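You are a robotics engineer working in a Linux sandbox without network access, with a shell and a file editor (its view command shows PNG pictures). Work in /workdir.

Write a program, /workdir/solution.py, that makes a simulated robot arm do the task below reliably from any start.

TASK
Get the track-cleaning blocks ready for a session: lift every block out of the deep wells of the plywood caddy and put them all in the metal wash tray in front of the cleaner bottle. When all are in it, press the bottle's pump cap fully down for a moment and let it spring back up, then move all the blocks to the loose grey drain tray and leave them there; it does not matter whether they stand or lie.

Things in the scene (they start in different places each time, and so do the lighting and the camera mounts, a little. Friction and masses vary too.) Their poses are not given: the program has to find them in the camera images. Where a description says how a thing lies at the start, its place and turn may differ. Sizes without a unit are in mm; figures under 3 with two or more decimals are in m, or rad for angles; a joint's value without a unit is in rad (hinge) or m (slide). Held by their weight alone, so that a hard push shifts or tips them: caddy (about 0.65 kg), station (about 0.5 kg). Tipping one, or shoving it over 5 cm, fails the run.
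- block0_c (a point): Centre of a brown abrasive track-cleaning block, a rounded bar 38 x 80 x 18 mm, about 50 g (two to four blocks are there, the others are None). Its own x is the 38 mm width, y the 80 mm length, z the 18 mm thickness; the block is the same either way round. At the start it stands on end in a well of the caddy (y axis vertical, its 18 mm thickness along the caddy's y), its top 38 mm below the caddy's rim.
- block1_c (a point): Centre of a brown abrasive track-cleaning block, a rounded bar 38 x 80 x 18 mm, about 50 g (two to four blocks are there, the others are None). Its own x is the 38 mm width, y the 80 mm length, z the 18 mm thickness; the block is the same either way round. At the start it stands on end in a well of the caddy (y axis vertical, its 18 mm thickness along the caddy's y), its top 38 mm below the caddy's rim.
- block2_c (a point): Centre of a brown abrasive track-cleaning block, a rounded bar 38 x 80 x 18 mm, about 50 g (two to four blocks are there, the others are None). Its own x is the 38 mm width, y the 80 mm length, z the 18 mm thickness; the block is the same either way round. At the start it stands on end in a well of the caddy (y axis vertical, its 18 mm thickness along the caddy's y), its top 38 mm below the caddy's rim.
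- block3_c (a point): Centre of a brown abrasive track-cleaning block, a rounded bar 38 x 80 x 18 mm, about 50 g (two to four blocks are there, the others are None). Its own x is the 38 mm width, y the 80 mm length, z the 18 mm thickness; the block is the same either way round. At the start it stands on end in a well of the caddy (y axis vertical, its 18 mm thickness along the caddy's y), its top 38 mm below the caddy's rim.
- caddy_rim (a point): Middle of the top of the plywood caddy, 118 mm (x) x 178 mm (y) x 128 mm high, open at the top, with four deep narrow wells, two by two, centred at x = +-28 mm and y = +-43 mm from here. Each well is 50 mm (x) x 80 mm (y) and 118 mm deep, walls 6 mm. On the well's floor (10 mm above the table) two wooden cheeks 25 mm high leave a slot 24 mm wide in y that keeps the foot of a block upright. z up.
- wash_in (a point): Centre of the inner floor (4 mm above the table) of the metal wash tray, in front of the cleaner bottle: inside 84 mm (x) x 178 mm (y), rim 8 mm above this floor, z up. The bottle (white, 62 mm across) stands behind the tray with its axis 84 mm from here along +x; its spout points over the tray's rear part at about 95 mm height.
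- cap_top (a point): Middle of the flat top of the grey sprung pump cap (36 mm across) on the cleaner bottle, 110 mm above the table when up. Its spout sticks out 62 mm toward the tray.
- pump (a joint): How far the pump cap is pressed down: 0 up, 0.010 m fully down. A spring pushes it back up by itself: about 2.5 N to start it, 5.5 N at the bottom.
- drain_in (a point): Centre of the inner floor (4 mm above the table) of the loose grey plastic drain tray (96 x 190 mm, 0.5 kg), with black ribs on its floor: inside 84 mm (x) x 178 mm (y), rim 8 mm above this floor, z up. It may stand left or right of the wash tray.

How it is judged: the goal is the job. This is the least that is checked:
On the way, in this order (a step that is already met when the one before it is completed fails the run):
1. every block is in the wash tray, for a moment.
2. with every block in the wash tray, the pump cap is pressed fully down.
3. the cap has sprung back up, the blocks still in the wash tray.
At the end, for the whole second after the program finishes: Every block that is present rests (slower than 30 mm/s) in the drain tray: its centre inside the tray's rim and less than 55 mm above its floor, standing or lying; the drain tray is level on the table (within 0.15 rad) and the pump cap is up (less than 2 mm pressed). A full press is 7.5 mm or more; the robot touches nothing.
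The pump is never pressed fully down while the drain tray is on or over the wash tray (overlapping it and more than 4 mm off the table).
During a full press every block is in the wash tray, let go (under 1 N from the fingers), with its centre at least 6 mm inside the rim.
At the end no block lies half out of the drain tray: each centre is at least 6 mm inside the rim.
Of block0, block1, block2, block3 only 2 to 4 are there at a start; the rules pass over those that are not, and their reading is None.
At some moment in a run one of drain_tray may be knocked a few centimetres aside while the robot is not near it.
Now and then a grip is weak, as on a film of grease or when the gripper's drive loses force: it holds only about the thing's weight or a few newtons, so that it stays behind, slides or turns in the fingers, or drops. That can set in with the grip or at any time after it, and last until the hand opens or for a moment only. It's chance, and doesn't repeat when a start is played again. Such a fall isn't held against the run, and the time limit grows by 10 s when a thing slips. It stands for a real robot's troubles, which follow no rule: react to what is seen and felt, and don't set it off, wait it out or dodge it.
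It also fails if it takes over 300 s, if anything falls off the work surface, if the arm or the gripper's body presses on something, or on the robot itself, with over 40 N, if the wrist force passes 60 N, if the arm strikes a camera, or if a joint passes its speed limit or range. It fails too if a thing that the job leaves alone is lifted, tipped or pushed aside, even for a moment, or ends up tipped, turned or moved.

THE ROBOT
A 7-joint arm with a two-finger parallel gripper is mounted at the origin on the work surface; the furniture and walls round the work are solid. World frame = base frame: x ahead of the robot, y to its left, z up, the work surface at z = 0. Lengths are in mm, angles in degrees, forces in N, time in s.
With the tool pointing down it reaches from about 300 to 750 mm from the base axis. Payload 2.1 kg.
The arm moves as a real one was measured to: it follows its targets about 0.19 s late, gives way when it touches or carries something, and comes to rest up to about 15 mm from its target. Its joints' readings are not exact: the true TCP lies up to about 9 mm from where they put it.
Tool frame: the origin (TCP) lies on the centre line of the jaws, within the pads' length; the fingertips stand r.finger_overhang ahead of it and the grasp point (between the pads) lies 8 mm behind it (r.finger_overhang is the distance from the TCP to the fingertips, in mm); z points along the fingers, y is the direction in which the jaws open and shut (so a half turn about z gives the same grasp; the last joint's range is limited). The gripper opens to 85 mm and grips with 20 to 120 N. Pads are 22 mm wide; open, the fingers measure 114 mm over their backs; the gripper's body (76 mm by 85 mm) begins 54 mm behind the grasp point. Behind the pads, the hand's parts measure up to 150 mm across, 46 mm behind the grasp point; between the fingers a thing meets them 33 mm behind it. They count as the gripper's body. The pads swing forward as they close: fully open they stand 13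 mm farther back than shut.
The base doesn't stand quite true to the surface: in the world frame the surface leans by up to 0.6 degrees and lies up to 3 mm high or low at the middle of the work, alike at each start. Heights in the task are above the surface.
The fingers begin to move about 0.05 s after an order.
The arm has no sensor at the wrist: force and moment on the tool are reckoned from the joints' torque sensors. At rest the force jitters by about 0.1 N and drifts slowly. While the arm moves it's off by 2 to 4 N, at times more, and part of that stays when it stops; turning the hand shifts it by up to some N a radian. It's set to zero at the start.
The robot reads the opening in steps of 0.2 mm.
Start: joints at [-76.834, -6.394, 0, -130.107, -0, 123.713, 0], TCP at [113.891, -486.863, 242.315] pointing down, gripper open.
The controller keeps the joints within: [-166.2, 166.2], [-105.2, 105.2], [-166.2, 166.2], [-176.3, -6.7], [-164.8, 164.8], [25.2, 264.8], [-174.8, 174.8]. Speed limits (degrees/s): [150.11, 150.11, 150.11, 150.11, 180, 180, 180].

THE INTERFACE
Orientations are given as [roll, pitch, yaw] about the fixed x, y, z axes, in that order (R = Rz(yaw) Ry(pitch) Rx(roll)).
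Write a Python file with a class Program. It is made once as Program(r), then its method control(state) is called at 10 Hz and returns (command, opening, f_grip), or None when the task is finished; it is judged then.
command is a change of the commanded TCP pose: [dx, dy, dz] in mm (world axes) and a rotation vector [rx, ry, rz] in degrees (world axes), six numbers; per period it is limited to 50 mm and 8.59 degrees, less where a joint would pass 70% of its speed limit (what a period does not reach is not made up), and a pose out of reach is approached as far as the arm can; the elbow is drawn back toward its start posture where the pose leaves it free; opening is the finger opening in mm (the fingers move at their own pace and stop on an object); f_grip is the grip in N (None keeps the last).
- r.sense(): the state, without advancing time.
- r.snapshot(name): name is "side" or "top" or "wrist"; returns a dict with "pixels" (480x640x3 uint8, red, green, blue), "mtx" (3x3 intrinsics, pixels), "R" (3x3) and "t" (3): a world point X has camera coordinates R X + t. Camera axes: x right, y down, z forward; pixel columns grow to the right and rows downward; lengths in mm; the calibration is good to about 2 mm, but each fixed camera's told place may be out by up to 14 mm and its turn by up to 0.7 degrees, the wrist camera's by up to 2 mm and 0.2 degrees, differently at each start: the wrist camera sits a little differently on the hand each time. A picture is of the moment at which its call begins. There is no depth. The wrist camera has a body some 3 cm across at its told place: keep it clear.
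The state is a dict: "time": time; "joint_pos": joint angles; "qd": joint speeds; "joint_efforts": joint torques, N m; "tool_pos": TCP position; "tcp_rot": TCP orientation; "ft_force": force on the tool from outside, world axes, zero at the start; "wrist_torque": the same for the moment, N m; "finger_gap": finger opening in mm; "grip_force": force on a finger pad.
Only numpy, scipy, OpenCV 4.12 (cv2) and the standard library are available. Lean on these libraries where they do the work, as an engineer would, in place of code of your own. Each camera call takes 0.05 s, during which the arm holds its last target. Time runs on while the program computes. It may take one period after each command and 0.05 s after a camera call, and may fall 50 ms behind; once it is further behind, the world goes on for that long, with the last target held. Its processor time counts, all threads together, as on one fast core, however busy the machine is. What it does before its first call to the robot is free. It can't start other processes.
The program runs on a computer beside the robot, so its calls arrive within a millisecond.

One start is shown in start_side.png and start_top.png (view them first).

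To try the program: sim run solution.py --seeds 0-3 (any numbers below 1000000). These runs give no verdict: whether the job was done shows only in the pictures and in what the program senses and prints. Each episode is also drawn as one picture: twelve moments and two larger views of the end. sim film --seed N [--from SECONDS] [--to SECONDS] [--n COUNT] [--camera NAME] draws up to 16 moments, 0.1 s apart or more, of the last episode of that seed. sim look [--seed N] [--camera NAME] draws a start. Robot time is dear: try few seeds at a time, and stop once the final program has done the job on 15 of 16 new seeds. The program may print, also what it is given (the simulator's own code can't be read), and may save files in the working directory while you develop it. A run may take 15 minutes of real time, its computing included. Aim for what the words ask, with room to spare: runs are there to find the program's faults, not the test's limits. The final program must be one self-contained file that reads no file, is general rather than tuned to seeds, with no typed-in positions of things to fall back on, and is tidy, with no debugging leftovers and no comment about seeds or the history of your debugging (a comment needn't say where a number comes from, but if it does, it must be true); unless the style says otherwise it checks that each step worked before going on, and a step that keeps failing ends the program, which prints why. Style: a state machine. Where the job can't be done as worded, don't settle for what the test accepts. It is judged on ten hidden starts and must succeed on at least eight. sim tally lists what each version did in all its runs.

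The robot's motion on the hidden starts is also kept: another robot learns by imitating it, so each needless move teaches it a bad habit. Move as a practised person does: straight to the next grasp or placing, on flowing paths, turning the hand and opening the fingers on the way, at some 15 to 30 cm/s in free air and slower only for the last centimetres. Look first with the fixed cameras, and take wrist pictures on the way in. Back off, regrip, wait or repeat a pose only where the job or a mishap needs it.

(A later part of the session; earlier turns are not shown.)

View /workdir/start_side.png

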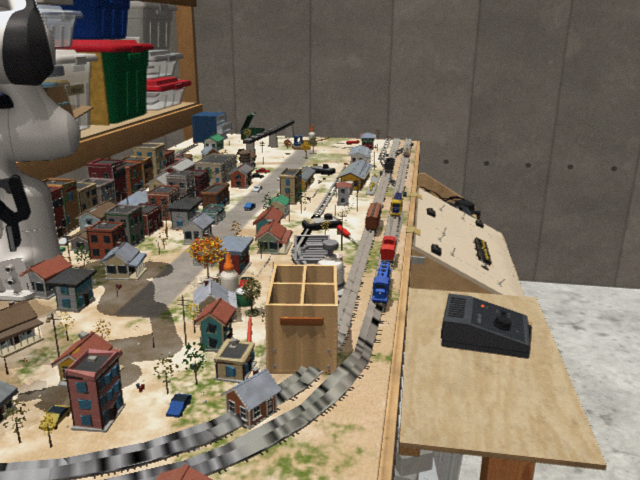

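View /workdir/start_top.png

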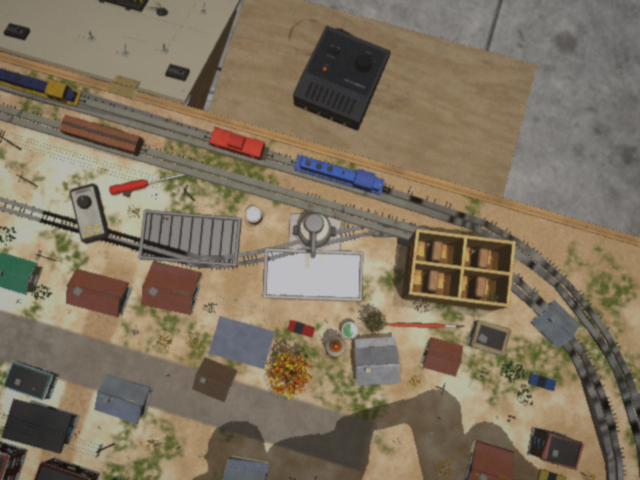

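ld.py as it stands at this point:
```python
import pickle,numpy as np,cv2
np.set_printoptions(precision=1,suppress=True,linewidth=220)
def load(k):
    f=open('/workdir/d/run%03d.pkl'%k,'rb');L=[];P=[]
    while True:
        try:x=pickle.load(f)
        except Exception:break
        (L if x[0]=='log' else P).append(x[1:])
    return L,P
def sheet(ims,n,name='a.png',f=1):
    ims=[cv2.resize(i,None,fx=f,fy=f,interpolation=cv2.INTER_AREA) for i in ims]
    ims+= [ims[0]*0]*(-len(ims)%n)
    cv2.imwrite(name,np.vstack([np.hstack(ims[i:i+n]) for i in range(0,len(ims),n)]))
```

```bash
cd /workdir; cat > t2.py <<'E'
from ld import *
from solution import *
import sys
L,P=load(int(sys.argv[1])); ims=[]
for i in eval(sys.argv[2]):
    if i>=len(P):break
    n,st,p,pose,nm=P[i]; v=View(p); im=v.rgb[:,:,::-1].copy()
    pose=P[min(i+1,len(P)-1)][3]
    for k,m in(('caddy',caddy_edges),('wash',wash_edges),('drain',drain_edges)):
        if k in pose and len(sys.argv)<4:
            q=pose[k]
            for u in v.project(place(q,m(unplace(q,v.eye))[:,:3])): cv2.circle(im,tuple(u.round().astype(int).tolist()),1,(0,0,255),-1)
    cv2.putText(im,'%d %.1f %s'%(i,st['time'],nm),(5,20),0,.6,(255,255,0),2); ims.append(im)
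sheet(ims,3)
E
python3 t2.py 0 "[1,2,3,4,5,6,7,19,20,22,23,24]"; cp a.png b.png; python3 t2.py 1 "[7,8,17,18,24,25,26,27,28,29,40,41]"
```

View /workdir/b.png

View /workdir/a.png

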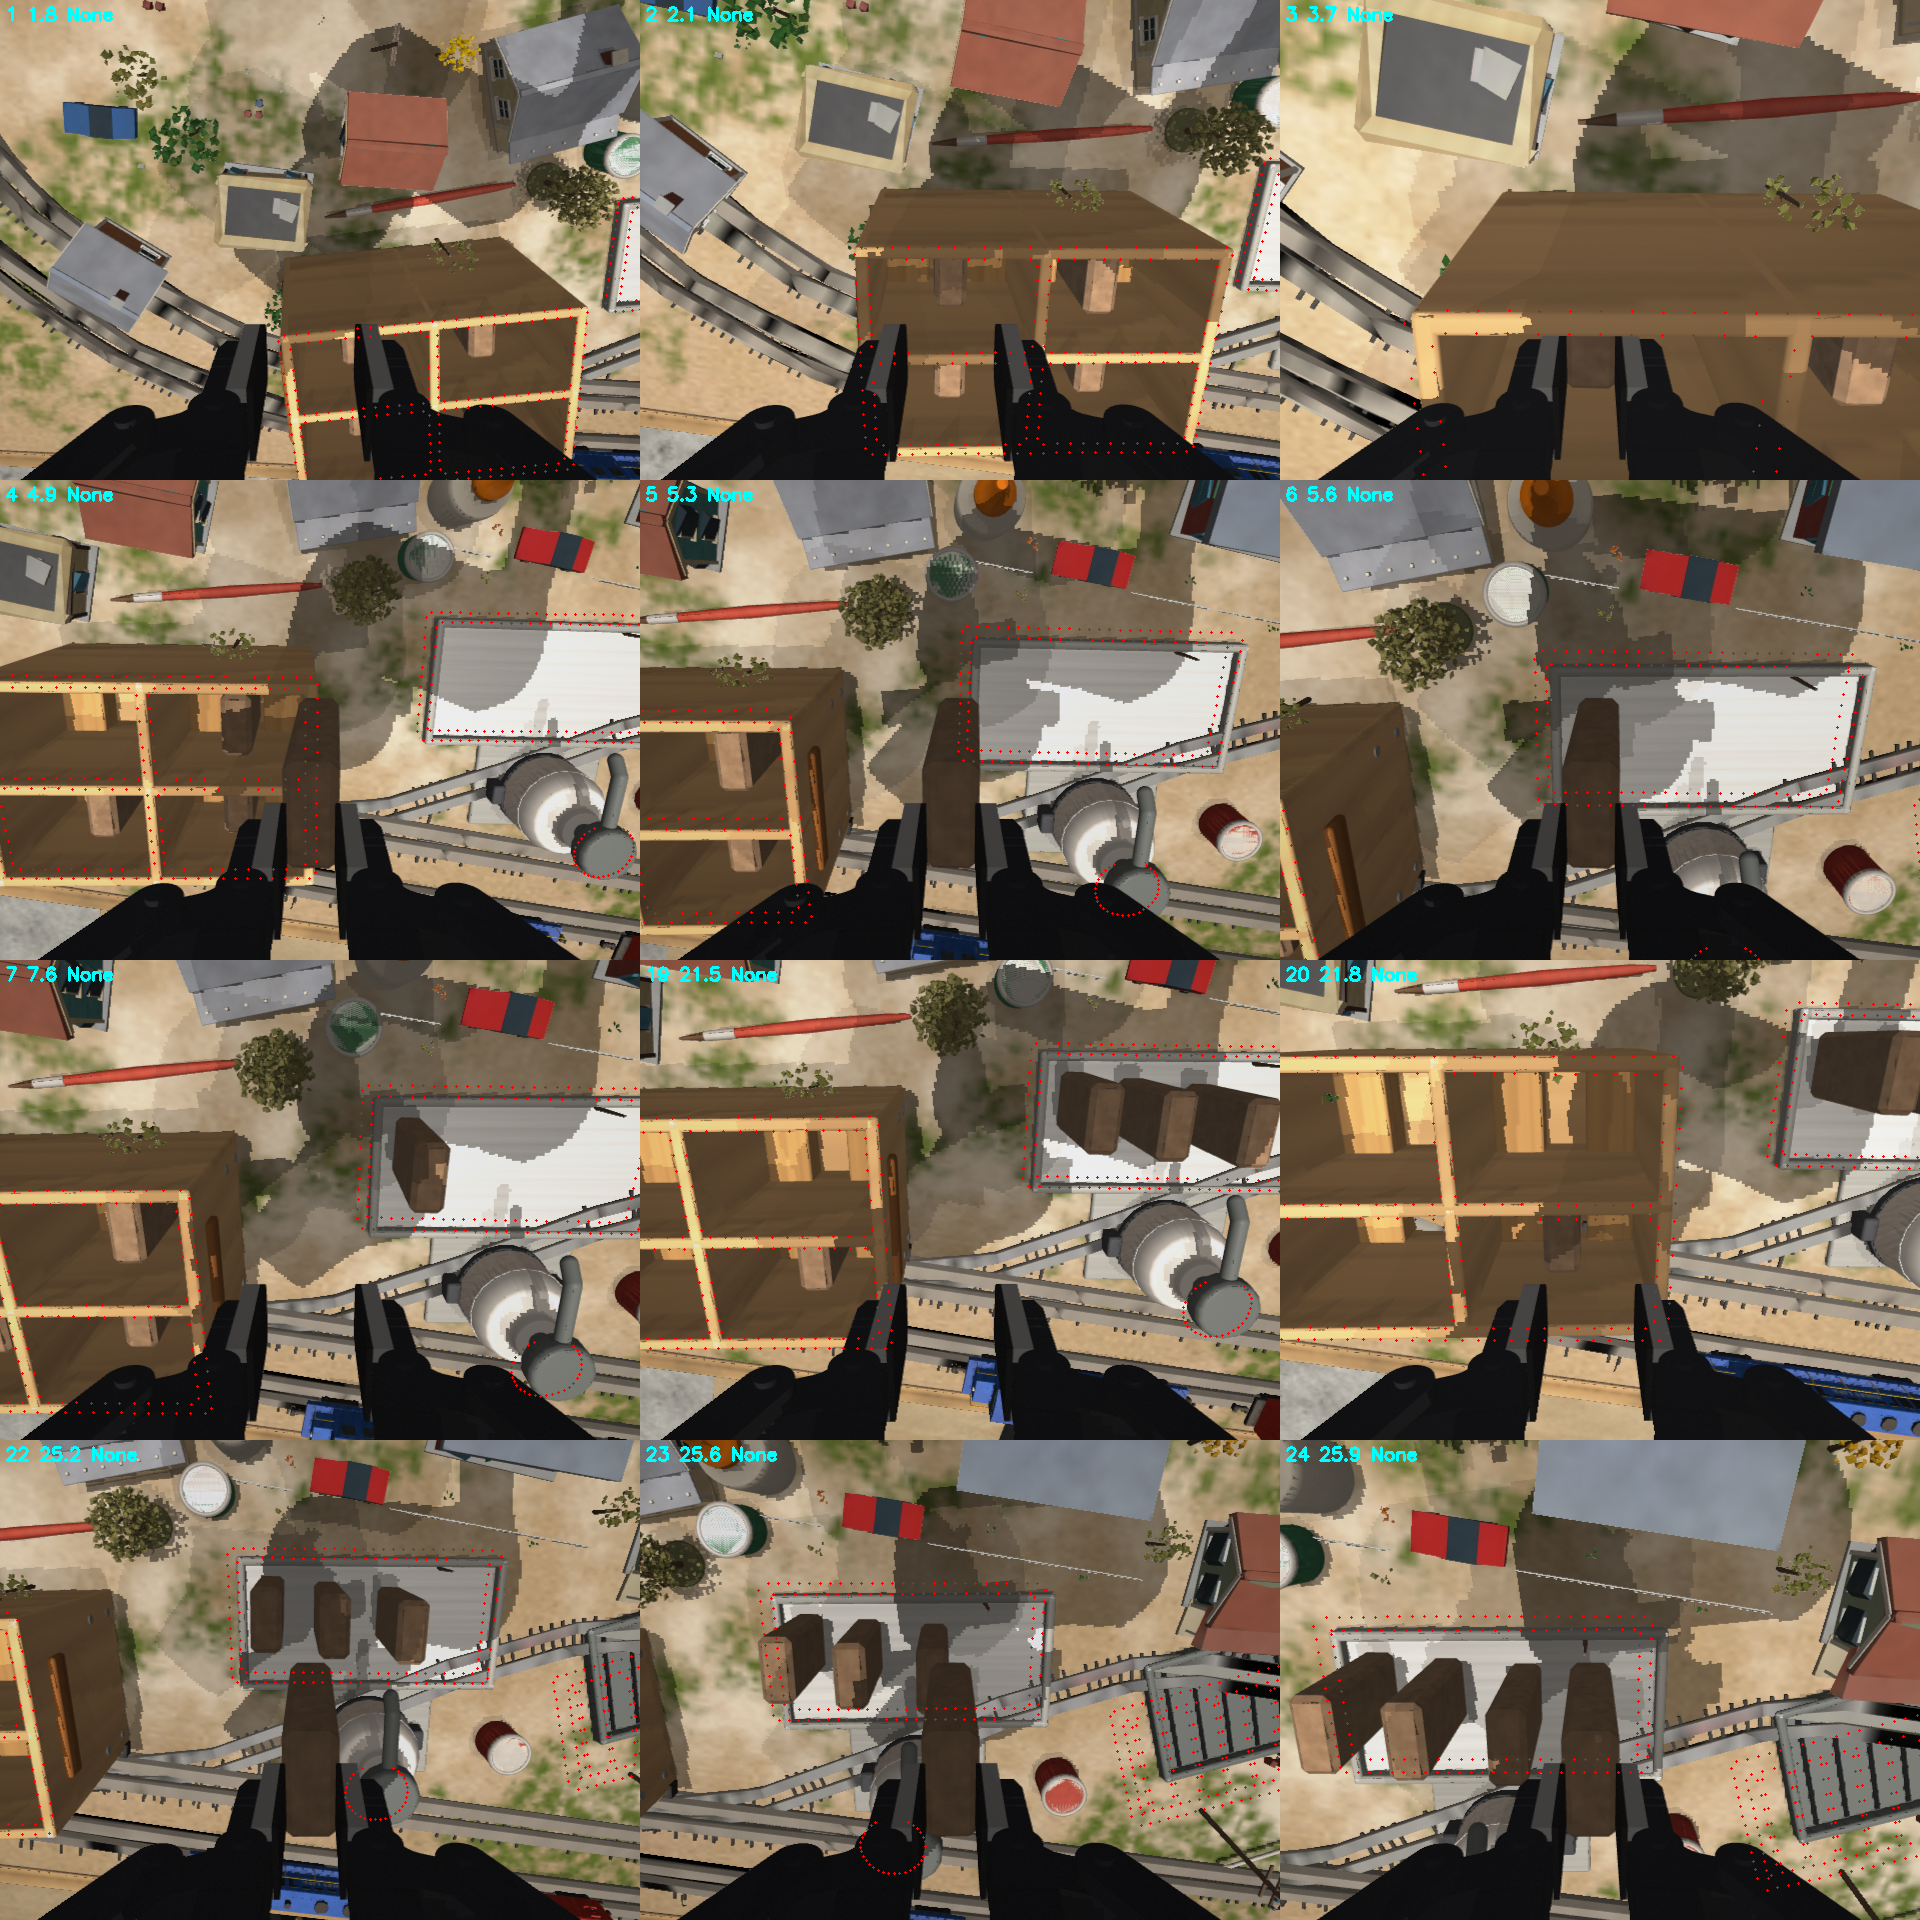

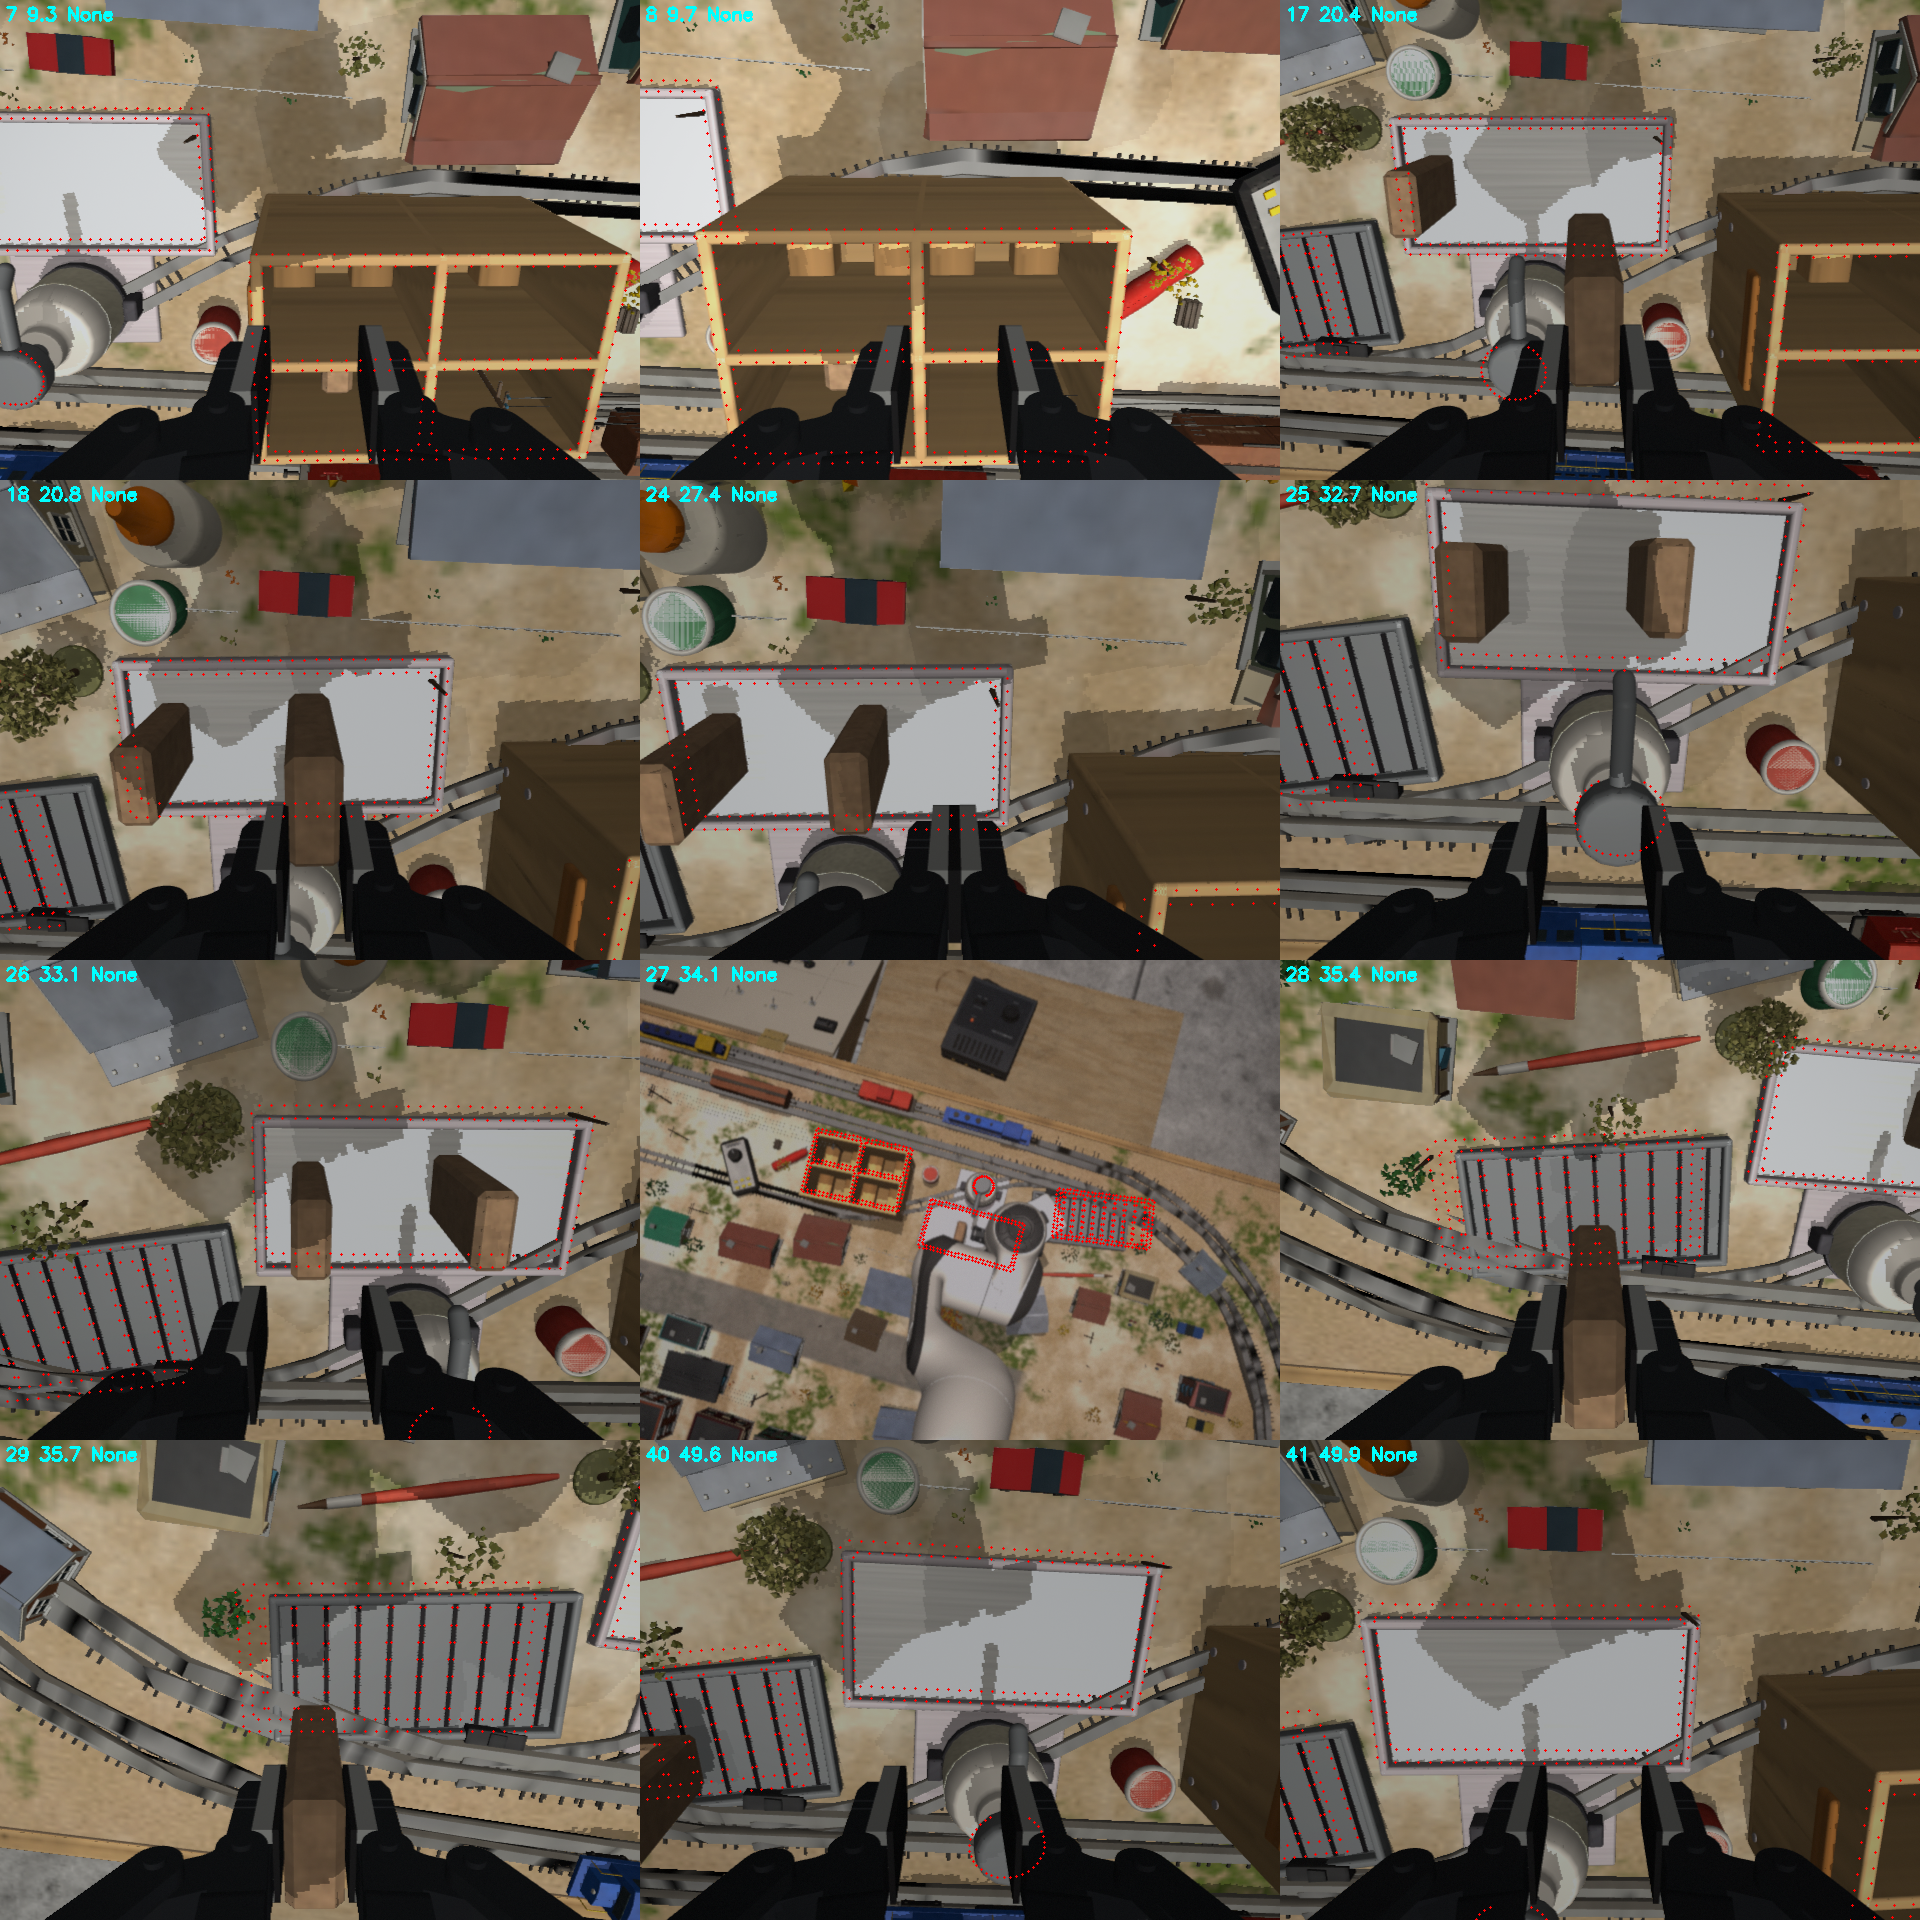

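```bash
cd /workdir; cat > lg.py <<'E'
from ld import *
import sys
L,P=load(int(sys.argv[1]))
for a,b in eval(sys.argv[2]):
  for st,ref,bias,op,nm in L:
    if a<=st['time']<=b: print('%.2f'%st['time'],nm,ref,st['tool_pos'],'b',bias[:3],'rot',(st['tcp_rot']+[0,180,180])%360-180,'F',st['ft_force'],'gap %.1f'%st['finger_gap'],'%.0f'%st['grip_force'])
  print()
E
python3 lg.py 1 "[(16.5,22.4),(29.8,32.6)]"; python3 lg.py 0 "[(28.2,32)]"
cat > t3.py <<'E'
from ld import *
from solution import *
L,P=load(1)
a=P[41][2]['pixels'][120:340,60:450,::-1]; b=P[29][2]['pixels'][120:340,240:630,::-1]
L,P=load(0)
c=P[6][2]['pixels'][150:370,240:630,::-1]; d=P[20][2]['pixels'][180:400,130:520,::-1]
ims=[]
for i in (a,b,c,d):
    l=cv2.LUT(np.ascontiguousarray(i),LOG); 
    w=l[...,2]-l[...,0] if i is not d else 3*(l[...,2]+l[...,0]-2*l[...,1])+.6
    ims+=[i,cv2.cvtColor(np.clip(w*300+60,0,255).astype(np.uint8),8)]
sheet([cv2.resize(i,None,fx=2.2,fy=2.2) for i in ims],2)
E
python3 t3.py
```

View /workdir/a.png

```text
16.54 None [634.5  16.6 203.4 -10.5] [582.9 -45.3 199.4] b [-7.3 -1.5  5.3] rot [  1.3  -1.3 -10.2] F [-4.1 -0.4  0.4] gap 27.9 0
16.64 None [651.5  38.7 201.7 -10.5] [593.4 -22.2 210.2] b [-5.5 -2.7  2. ] rot [  1.2  -1.3 -10.1] F [-3.7 -1.2  1.5] gap 27.9 0
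16.74 None [666.6  59.  194.7 -10.5] [605.9   0.3 214.9] b [-2.6 -4.2 -1.3] rot [  1.   -1.1 -10. ] F [-3.5 -2.   0.4] gap 27.9 0
16.89 None [676.2  71.7 167.2 -10.5] [628.4  30.4 211.5] b [ 1.1 -4.9 -3.5] rot [  0.8  -0.8 -10. ] F [-2.5  0.3  0.4] gap 27.9 0
16.99 None [676.   71.6 148.9 -10.5] [642.2  44.9 203.6] b [ 4.6 -4.8 -4.6] rot [  0.6  -0.5 -10.1] F [-4.3 -1.4  1. ] gap 27.9 0
17.09 None [676.   71.4 133.8 -10.7] [655.8  57.3 189.3] b [ 7.3 -4.4 -3.2] rot [  0.5  -0.2 -10.2] F [-2.7 -0.2  2.1] gap 27.9 0
17.24 None [676.   71.4 116.2 -10.7] [666.1  67.8 155.4] b [ 9.8 -3.4 -2.6] rot [ -0.1   1.3 -10.3] F [-3.5  0.  -0.1] gap 27.9 0
17.34 None [676.1  71.3 110.4 -10.7] [670.2  68.9 136.3] b [11.3 -2.7 -0.7] rot [ -0.2   1.9 -10.5] F [-2.5  0.3  0.7] gap 27.9 0
17.44 None [676.1  71.3 107.7 -10.7] [673.9  68.8 121.6] b [11.8 -2.1  2.4] rot [ -0.2   2.  -10.6] F [-4.2 -0.5  1. ] gap 27.9 0
17.54 None [676.1  71.3 105.2 -10.7] [676.5  68.9 110.6] b [11.7 -1.5  2.4] rot [ -0.2   1.9 -10.7] F [-4.  -0.7 -0.4] gap 27.9 0
17.64 None [676.1  71.3 102.7 -10.7] [678.4  69.2 105.2] b [11.1 -0.9  2.4] rot [ -0.1   1.7 -10.8] F [-4.  -0.1 -0.8] gap 27.9 0
17.74 None [676.1  71.3 100.2 -10.7] [680.   69.7 104.5] b [10.1 -0.5  2.4] rot [  0.    1.4 -10.8] F [-4.5 -0.7  0.2] gap 27.9 0
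17.84 None [676.1  71.3  97.7 -10.7] [681.6  70.4 105. ] b [ 8.7 -0.3  2.4] rot [  0.1   1.  -10.9] F [-3.8 -0.9 -0.4] gap 27.9 0
17.94 None [676.1  71.3  95.2 -10.7] [682.9  71.2 105. ] b [ 7.  -0.3  2.4] rot [  0.1   0.7 -10.9] F [-3.6 -0.3  0.2] gap 27.9 0
18.04 None [676.1  71.3  92.7 -10.7] [683.2  72.  103.7] b [ 5.2 -0.4  2.4] rot [  0.1   0.5 -10.8] F [-4.1 -1.  -0.1] gap 27.9 0
18.14 None [676.1  71.3  90.2 -10.7] [682.4  72.4 101.1] b [ 3.6 -0.7  2.4] rot [  0.1   0.3 -10.8] F [-4.  -0.5  0.9] gap 27.9 0
18.24 None [676.1  71.3  87.7 -10.7] [681.   72.5  97.9] b [ 2.4 -1.   2.4] rot [  0.1   0.3 -10.8] F [-3.5  0.1  1.5] gap 27.9 0
18.34 None [676.1  71.3  85.2 -10.7] [679.5  72.3  94.6] b [ 1.5 -1.2  2.4] rot [  0.    0.2 -10.8] F [-3.7 -1.3  1.2] gap 27.9 0
18.44 None [676.1  71.3  82.7 -10.7] [679.   71.9  92.4] b [ 0.8 -1.4  2.4] rot [ -0.    0.  -10.8] F [-5.6  0.   7. ] gap 27.9 3
18.54 None [676.1  71.3  80.2 -10.7] [679.   71.9  92.4] b [ 0.1 -1.5  2.4] rot [ -0.   -0.  -10.9] F [-5.2 -0.2  7.1] gap 27.9 3
18.64 None [676.1  71.3  92.2 -10.7] [679.   71.9  92.2] b [-0.7 -1.7  2.4] rot [ -0.1  -0.1 -10.9] F [-5.7 -0.1  8.4] gap 27.9 3
18.74 None [676.1  71.3  92.2 -10.7] [679.3  71.5  91.9] b [-1.5 -1.7  2.4] rot [ -0.1  -0.2 -10.9] F [-3.7  0.3  7. ] gap 22.1 0
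18.84 None [676.1  71.3  92.2 -10.7] [679.8  70.9  92.3] b [-2.4 -1.6  2.4] rot [ -0.1  -0.4 -10.9] F [-4.1 -1.1  0. ] gap 15.7 60
18.94 None [676.1  71.3  92.2 -10.7] [679.7  70.8  92.2] b [-3.3 -1.5  2.4] rot [ -0.1  -0.4 -10.9] F [-3.4 -0.9  1.7] gap 15.7 60
19.04 None [676.1  71.3  99.2 -10.7] [679.5  70.8  92.2] b [-4.2 -1.4  2.4] rot [ -0.1  -0.4 -10.9] F [-3.  -0.9  1.6] gap 15.7 60
19.19 None [676.1  71.3 125.5 -10.7] [679.   70.9  92.2] b [-4.9 -1.3  2.4] rot [ -0.1  -0.3 -10.9] F [-2.5 -0.5  1.3] gap 15.7 60
19.29 None [676.1  71.3 150.  -10.7] [678.3  71.   92.6] b [-5.5 -1.2  2.9] rot [ -0.1  -0.3 -10.9] F [-2.9 -0.3 -0.8] gap 15.7 60
19.39 None [676.1  71.3 178.  -10.7] [679.5  71.4  98.6] b [-6.4 -1.2  3.1] rot [ -0.1  -0.7 -10.9] F [-2.8 -0.5 -2.4] gap 15.7 60
19.49 None [676.1  71.3 206.  -10.7] [679.6  71.5 114.9] b [-7.3 -1.3  5.7] rot [ -0.   -0.9 -10.9] F [-3.4 -0.5 -3.1] gap 15.7 60
19.59 None [670.2  65.1 230.2 -10.7] [678.6  71.1 141. ] b [-7.9 -1.2  8. ] rot [ -0.1  -1.  -10.9] F [-2.8 -1.  -1.8] gap 15.7 60
19.69 None [651.6  45.6 237.3 -10.7] [677.3  70.6 173.5] b [-8.2 -1.   9.1] rot [ -0.2  -1.  -10.9] F [-3.2 -0.7 -0.6] gap 15.7 60
19.79 None [632.4  25.4 239.1 -10.7] [674.8  68.4 207. ] b [-7.9 -0.3  8.8] rot [ -0.3  -1.2 -11. ] F [-1.2  0.4  0. ] gap 15.7 60
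19.89 None [613.1   5.1 237.7 -10.7] [668.2  60.5 233.4] b [-7.4  0.9  8. ] rot [ -0.6  -1.5 -11.2] F [-2.3  1.8  2.1] gap 15.7 60
19.99 None [594.1 -14.9 233.2 -10.8] [656.3  44.9 247. ] b [-8.6  1.   5.6] rot [ -0.9  -1.5 -11.2] F [-3.3  1.9  1.8] gap 15.7 60
20.09 None [576.6 -35.3 225.  -11. ] [638.5  23.3 248.8] b [-10.1   1.6   3.2] rot [ -1.4  -0.7 -11.2] F [-2.4  0.4  0.8] gap 15.7 60
20.24 None [554.1 -60.  200.7 -11.2] [607.8 -10.  240.5] b [-11.1   2.8   1.9] rot [ -1.7   1.  -11.3] F [-3.4 -0.4  0.5] gap 15.7 60
20.34 None [549.8 -64.8 177.5 -11.2] [591.5 -26.6 232.6] b [-11.9   4.1   1.4] rot [ -1.6   1.4 -11.4] F [-3.   0.3 -0.3] gap 15.7 60
20.44 None [549.7 -64.7 156.4 -11.2] [574.4 -43.9 218.6] b [-11.4   6.2   3. ] rot [ -1.4   1.4 -11.3] F [-2.8 -0.1  0.9] gap 15.7 60
20.59 None [549.6 -64.7 129.6 -11.2] [549.9 -64.4 186.6] b [-10.9   6.7   3.6] rot [ -0.9   1.4 -11.5] F [-4.4 -2.4 -0.9] gap 15.7 60
20.69 None [549.6 -64.7 117.2 -11.2] [541.  -67.  168.5] b [-8.7  7.3  4.1] rot [ -0.7   1.3 -11.5] F [-3.9 -1.  -0.6] gap 15.7 60
20.79 None [549.3 -64.4 107.7 -11.1] [537.3 -64.6 151.9] b [-5.6  7.2  5.2] rot [ -0.4   0.8 -11.4] F [-3.8  0.5  0.6] gap 15.7 60
20.94 None [549.2 -64.4  99.9 -11. ] [535.5 -61.3 127.3] b [-2.1  6.4  4.2] rot [ -0.2   0.6 -11.2] F [-3.4 -0.  -1.5] gap 15.7 60
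21.04 None [549.1 -64.3  96.9 -11. ] [536.7 -60.4 116.6] b [1.2 5.3 4.2] rot [ -0.2   0.5 -11.1] F [-3.5 -1.7 -0.7] gap 15.7 60
21.14 None [549.1 -64.3  93.9 -11. ] [538.5 -60.2 108.8] b [3.8 4.3 4.2] rot [ -0.1   0.3 -11. ] F [-2.9 -0.8  0.1] gap 15.7 60
21.24 None [549.1 -64.3  90.9 -11. ] [539.9 -60.3 102.7] b [6.2 3.3 4.2] rot [ -0.1   0.2 -10.9] F [-3.  -0.2  0.1] gap 15.7 60
21.34 None [549.1 -64.3  87.9 -11. ] [541.8 -60.6  98.8] b [8.  2.3 4.2] rot [ -0.1   0.1 -10.9] F [-3.4 -0.8  0.6] gap 15.7 60
21.44 None [549.1 -64.3  84.9 -11. ] [544.3 -61.1  96.4] b [9.2 1.5 4.2] rot [ -0.1   0.  -10.9] F [-4.2 -0.9  1. ] gap 15.7 60
21.54 None [549.1 -64.3  81.9 -11. ] [546.7 -62.   94.3] b [9.8 1.  4.2] rot [ -0.1  -0.  -10.9] F [-4.5  0.1  0.2] gap 15.7 60
21.64 None [549.1 -64.3  78.9 -11. ] [548.5 -63.1  91.8] b [10.   0.7  4.2] rot [ -0.1  -0.1 -10.9] F [-2.6 -0.2  0.5] gap 15.7 60
21.74 None [549.1 -64.3  75.9 -11. ] [549.8 -64.   88.9] b [9.8 0.6 4.2] rot [ -0.1  -0.1 -10.9] F [-4.  -0.7  1.2] gap 15.7 60
21.84 None [549.1 -64.3  72.9 -11. ] [551.5 -64.8  87.3] b [9.2 0.7 4.2] rot [ -0.   -0.2 -10.9] F [-3.  -0.1  0.8] gap 15.7 60
21.94 None [549.1 -64.3  87.2 -11. ] [552.3 -65.1  87.2] b [8.4 0.9 4.2] rot [ -0.   -0.3 -10.9] F [-4.5  0.3  4.7] gap 15.7 60
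22.04 None [549.1 -64.3  87.2 -11. ] [552.4 -65.1  86.6] b [7.5 1.1 4.2] rot [  0.   -0.3 -10.9] F [-4.1  0.5  0.3] gap 21.7 0
22.14 None [549.1 -64.3  94.2 -11. ] [552.  -65.   85.5] b [6.8 1.3 1.1] rot [  0.   -0.2 -10.9] F [-4.4  0.9  0.6] gap 27.9 0
22.24 None [549.1 -64.3 108.2 -11. ] [553.1 -64.9  86.2] b [5.8 1.5 1.3] rot [  0.1  -0.3 -10.9] F [-4.4  0.3  1.1] gap 27.9 0
22.34 None [549.8 -63.2 129.1 -11. ] [554.3 -64.8  87.2] b [4.5 1.6 1.4] rot [  0.1  -0.4 -10.9] F [-4.7  0.2  0.1] gap 27.9 0

29.84 None [612.4 -78.4 158.2 -11. ] [576.5 -30.1 127.9] b [-4.9  2.2  9.2] rot [  0.6  -1.1 -11.2] F [-3.7  0.4  0.2] gap 0.0 0
29.94 None [624.1 -90.8 155.2 -11. ] [586.4 -43.5 151.7] b [-5.8  1.4  8.8] rot [  0.7  -1.4 -11.2] F [-3.4  0.8  1.4] gap 0.0 0
30.04 None [632.5 -99.7 148.6 -11. ] [595.8 -60.8 167.2] b [-5.2  0.7  6.3] rot [  0.6  -1.6 -11.3] F [-3.   0.3  0.8] gap 0.0 0
30.14 None [ 636.  -103.4  139.3  -11. ] [604.1 -77.7 173.3] b [-3.2  0.6  2.5] rot [  0.5  -1.6 -11.4] F [-3.2 -1.3  2.4] gap 0.0 0
30.24 None [ 636.  -103.5  131.8  -11. ] [612.5 -91.5 170. ] b [-0.3  0.7 -1.2] rot [  0.3  -1.4 -11.4] F [-3.7 -0.7  1.9] gap 0.0 0
30.34 None [ 636.  -103.5  127.9  -11. ] [ 619.9 -100.3  158.7] b [ 2.9  0.9 -3.7] rot [  0.1  -0.9 -11.3] F [-3.3 -1.3  1.9] gap 0.0 0
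30.44 None [ 636.  -103.5  125.4  -11. ] [ 624.2 -103.8  143.2] b [ 5.8  1.  -3.7] rot [ -0.   -0.  -11.2] F [-3.3  0.4 -0.1] gap 0.0 0
30.54 None [ 636.  -103.5  122.9  -11. ] [ 627.2 -104.2  129.1] b [ 8.   1.1 -3.7] rot [ -0.1   0.8 -11.2] F [-4.  -1.3 -0.9] gap 0.0 0
30.64 None [ 636.  -103.5  120.4  -11. ] [ 630.5 -104.3  120.2] b [ 9.4  1.3 -3.7] rot [ -0.2   1.3 -11.1] F [-4.9 -0.8  2.5] gap 0.0 1
30.74 None [ 636.  -103.5  117.9  -11. ] [ 633.7 -104.3  117.4] b [10.   1.5 -3.7] rot [ -0.2   1.3 -11. ] F [-5.1 -0.3  3.7] gap 0.0 1
30.84 None [ 636.  -103.5  115.4  -11. ] [ 636.4 -104.1  118.3] b [ 9.9  1.7 -3.7] rot [ -0.2   1.  -11. ] F [-4.9 -0.2  3. ] gap 0.0 1
30.94 None [ 636.  -103.5  112.9  -11. ] [ 637.5 -103.9  119.1] b [ 9.5  1.8 -3.7] rot [ -0.2   0.9 -11. ] F [-5.3 -0.5  3.6] gap 0.0 1
31.04 None [ 636.  -103.5  110.4  -11. ] [ 637.5 -103.9  118.6] b [ 9.2  1.9 -3.7] rot [ -0.2   0.9 -11. ] F [-5.4 -0.4  3.9] gap 0.0 1
31.14 None [ 636.  -103.5  107.9  -11. ] [ 637.6 -103.9  117.1] b [ 8.8  2.  -3.7] rot [ -0.2   1.  -11. ] F [-6.4 -0.8  3.7] gap 0.0 2
31.24 None [ 636.  -103.5  105.4  -11. ] [ 637.9 -103.8  115.1] b [ 8.3  2.1 -3.7] rot [ -0.2   0.9 -10.9] F [-6.2 -1.3  4.7] gap 0.0 2
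31.34 None [ 636.  -103.5  102.9  -11. ] [ 638.6 -103.6  113.3] b [ 7.7  2.1 -3.7] rot [ -0.2   0.8 -10.9] F [-6.7 -0.1  5.5] gap 0.0 2
31.44 None [ 636.  -103.5  100.4  -11. ] [ 639.5 -103.5  111.7] b [ 6.8  2.1 -3.7] rot [ -0.1   0.7 -10.9] F [-6.3 -0.4  5.1] gap 0.0 2
31.54 None [ 636.  -103.5   97.9  -11. ] [ 639.9 -103.4  110. ] b [ 5.9  2.1 -3.7] rot [ -0.1   0.5 -10.9] F [-7.2 -1.1  6.3] gap 0.0 3
31.64 None [ 636.  -103.5   95.4  -11. ] [ 640.6 -103.5  109.9] b [ 4.7  2.1 -3.7] rot [ -0.1   0.3 -10.9] F [-7.7 -0.2  9.3] gap 0.0 5
31.74 None [ 636.  -103.5   92.9  -11. ] [ 641.4 -103.6  109.8] b [ 3.4  2.1 -3.7] rot [ -0.    0.1 -10.9] F [-8.4 -0.2 11.2] gap 0.0 6
31.84 None [ 636.  -103.5  109.7  -11. ] [ 642.  -103.6  109.7] b [ 1.9  2.2 -3.7] rot [  0.   -0.1 -10.9] F [-8.6 -0.1 13.2] gap 0.0 7
31.94 None [ 636.  -103.5  109.7  -11. ] [ 642.3 -103.7  109.7] b [ 0.3  2.2 -3.7] rot [  0.1  -0.2 -10.9] F [-8.7  0.1 11.8] gap 0.0 6
32.04 None [ 636.  -103.5  109.7  -11. ] [ 642.3 -103.6  110.1] b [-1.2  2.2 -3.7] rot [  0.1  -0.3 -11. ] F [-5.6 -0.2  4.8] gap -0.0 3
32.14 None [ 636.  -103.5  116.7  -11. ] [ 642.3 -103.6  110.2] b [-2.8  2.3 -3.8] rot [  0.1  -0.3 -11. ] F [-5.2 -0.2  5. ] gap -0.0 3
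32.24 None [ 636.  -103.5  130.7  -11. ] [ 642.4 -103.   110.3] b [-4.4  2.2 -3.9] rot [  0.2  -0.4 -10.9] F [-3.4  1.7  6. ] gap 5.8 3
32.34 None [ 631.  -105.8  150.7  -11. ] [ 642.8 -100.4  112. ] b [-6.   1.4 -4.5] rot [  0.3  -0.5 -10.7] F [-4.2  1.9  4.5] gap 20.7 2
32.44 None [ 611.8 -114.6  168.5  -11. ] [643.4 -99.3 116.9] b [-7.9  0.4 -4.6] rot [  0.4  -0.9 -10.7] F [-3.3  1.6  2.1] gap 30.0 1
32.54 None [ 587.1 -125.9  174.   -11. ] [ 641.9 -100.6  125.7] b [-9.3 -0.4 -3.3] rot [  0.4  -1.1 -10.8] F [-2.2  0.4 -1.2] gap 30.0 0

28.27 None [648.6 -63.8 127.6  -5.3] [634.1 -59.3 152.2] b [ 5.4  0.2 -2.1] rot [-0.6 -0.4 -5.7] F [-2.2  1.5  1.5] gap 15.7 60
28.37 None [648.6 -63.8 125.1  -5.3] [637.3 -59.9 145.8] b [ 8.2 -0.8 -2.1] rot [-0.3  0.5 -5.7] F [-8.4  4.  12.6] gap 15.7 62
28.47 None [648.6 -63.8 122.6  -5.3] [639.7 -59.2 141.4] b [10.5 -1.9 -2.1] rot [-0.1  0.8 -5.6] F [-5.9  3.6  5. ] gap 15.7 61
28.57 None [648.6 -63.8 120.1  -5.3] [640.4 -57.3 132.5] b [12.5 -3.6 -2.1] rot [ 0.3  1.4 -5.4] F [-5.2  5.1  2. ] gap 15.7 60
28.67 None [648.6 -63.8 117.6  -5.3] [641.  -57.  123.7] b [14.4 -5.3 -2.1] rot [ 0.4  2.  -5.3] F [-5.2  4.3  1.7] gap 15.7 60
28.77 None [648.6 -63.8 115.1  -5.3] [642.3 -57.1 117.7] b [16.  -6.9 -2.1] rot [ 0.4  2.4 -5.2] F [-5.8  5.1  0.8] gap 15.7 60
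28.87 None [648.6 -63.8 112.6  -5.3] [645.7 -57.8 114.6] b [16.7 -8.4 -2.1] rot [ 0.4  2.1 -5.2] F [-3.4  3.2 -0.6] gap 15.7 60
28.97 None [648.6 -63.8 110.1  -5.3] [650.3 -60.  112.7] b [16.2 -9.4 -2.1] rot [ 0.3  1.5 -5.2] F [-2.3  2.3 -0.1] gap 15.7 60
29.07 None [648.6 -63.8 107.6  -5.3] [654.5 -63.  111.2] b [14.7 -9.6 -2.1] rot [ 0.3  0.8 -5.2] F [-1.3  3.1 -0. ] gap 15.7 60
29.17 None [648.6 -63.8 105.1  -5.3] [656.3 -65.2 109.3] b [12.8 -9.2 -2.1] rot [ 0.2  0.4 -5.3] F [-2.9  3.3  1.8] gap 15.7 61
29.27 None [648.6 -63.8 102.6  -5.3] [656.5 -65.9 108.6] b [10.8 -8.7 -2.1] rot [ 0.2  0.4 -5.3] F [-4.1  3.4  2.4] gap 15.7 61
29.37 None [648.6 -63.8 100.1  -5.3] [656.6 -65.9 108.1] b [ 8.8 -8.2 -2.1] rot [ 0.2  0.3 -5.3] F [-3.8  3.4  3.2] gap 15.7 62
29.47 None [648.6 -63.8  97.6  -5.3] [656.5 -65.9 106.7] b [ 6.8 -7.7 -2.1] rot [ 0.2  0.1 -5.3] F [-3.1  4.2  4.8] gap 15.7 62
29.57 None [648.6 -63.8  95.1  -5.3] [656.6 -65.9 106.5] b [ 4.8 -7.2 -2.1] rot [ 0.2  0.  -5.3] F [-5.4  4.8  9.5] gap 15.7 63
29.67 None [648.6 -63.8  92.6  -5.3] [656.4 -65.8 106.4] b [ 2.8 -6.6 -2.1] rot [ 0.2 -0.1 -5.3] F [-5.5  4.7 10. ] gap 15.7 63
29.77 None [648.6 -63.8  90.1  -5.3] [656.3 -65.8 106.3] b [ 0.9 -6.1 -2.1] rot [ 0.2 -0.3 -5.3] F [-5.3  4.6 11.4] gap 15.7 63
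29.87 None [648.6 -63.8  87.6  -5.3] [656.1 -65.7 106.2] b [-1.  -5.7 -2.1] rot [ 0.2 -0.6 -5.3] F [-5.1  4.5 12.1] gap 15.7 63
29.97 None [648.6 -63.8  85.1  -5.3] [655.9 -65.6 106. ] b [-2.8 -5.2 -2.1] rot [ 0.2 -0.8 -5.3] F [-4.1  4.4 13.6] gap 15.7 63
30.07 None [648.6 -63.8  82.6  -5.3] [655.6 -65.4 105.9] b [-4.6 -4.8 -2.1] rot [ 0.2 -1.  -5.3] F [-3.7  4.1 14.6] gap 15.7 63
30.17 None [648.6 -63.8  80.1  -5.3] [655.1 -65.3 105.8] b [-6.2 -4.4 -2.1] rot [ 0.2 -1.2 -5.3] F [-4.4  4.1 16.3] gap 15.7 63
30.27 None [648.6 -63.8  77.6  -5.3] [654.6 -65.2 105.6] b [-7.7 -4.1 -2.1] rot [ 0.2 -1.3 -5.3] F [-4.2  3.9 17. ] gap 15.7 63
30.37 None [648.6 -63.8  75.1  -5.3] [654.2 -65.1 105.5] b [-9.1 -3.8 -2.1] rot [ 0.2 -1.4 -5.3] F [-3.8  3.3 17.6] gap 15.7 63
30.47 None [648.6 -63.8  72.6  -5.3] [653.8 -65.  105.4] b [-10.4  -3.5  -2.1] rot [ 0.2 -1.5 -5.3] F [-3.6  3.6 19.3] gap 15.7 63
30.57 None [648.6 -63.8  70.1  -5.3] [653.4 -65.  105.2] b [-11.7  -3.2  -2.1] rot [ 0.2 -1.5 -5.3] F [-3.6  3.5 20.1] gap 15.7 63
30.67 None [648.6 -63.8  67.6  -5.3] [653.1 -64.9 105.1] b [-12.8  -2.9  -2.1] rot [ 0.2 -1.5 -5.3] F [-3.9  3.3 21.3] gap 15.7 63
30.77 None [648.6 -63.8  65.1  -5.3] [652.8 -64.9 105. ] b [-13.8  -2.6  -2.1] rot [ 0.2 -1.5 -5.3] F [-4.   3.3 22.2] gap 15.7 63
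30.87 None [648.6 -63.8  62.6  -5.3] [652.7 -64.9 104.9] b [-14.9  -2.3  -2.1] rot [ 0.2 -1.5 -5.3] F [-3.7  3.  23.2] gap 15.7 63
30.97 None [648.6 -63.8  60.1  -5.3] [652.6 -64.8 104.8] b [-15.9  -2.1  -2.1] rot [ 0.2 -1.5 -5.3] F [-3.9  3.  24.5] gap 15.7 63
31.07 None [648.6 -63.8 104.8  -5.3] [652.4 -64.8 104.8] b [-16.8  -1.8  -2.1] rot [ 0.2 -1.5 -5.3] F [-3.9  2.8 25.9] gap 15.7 63
```

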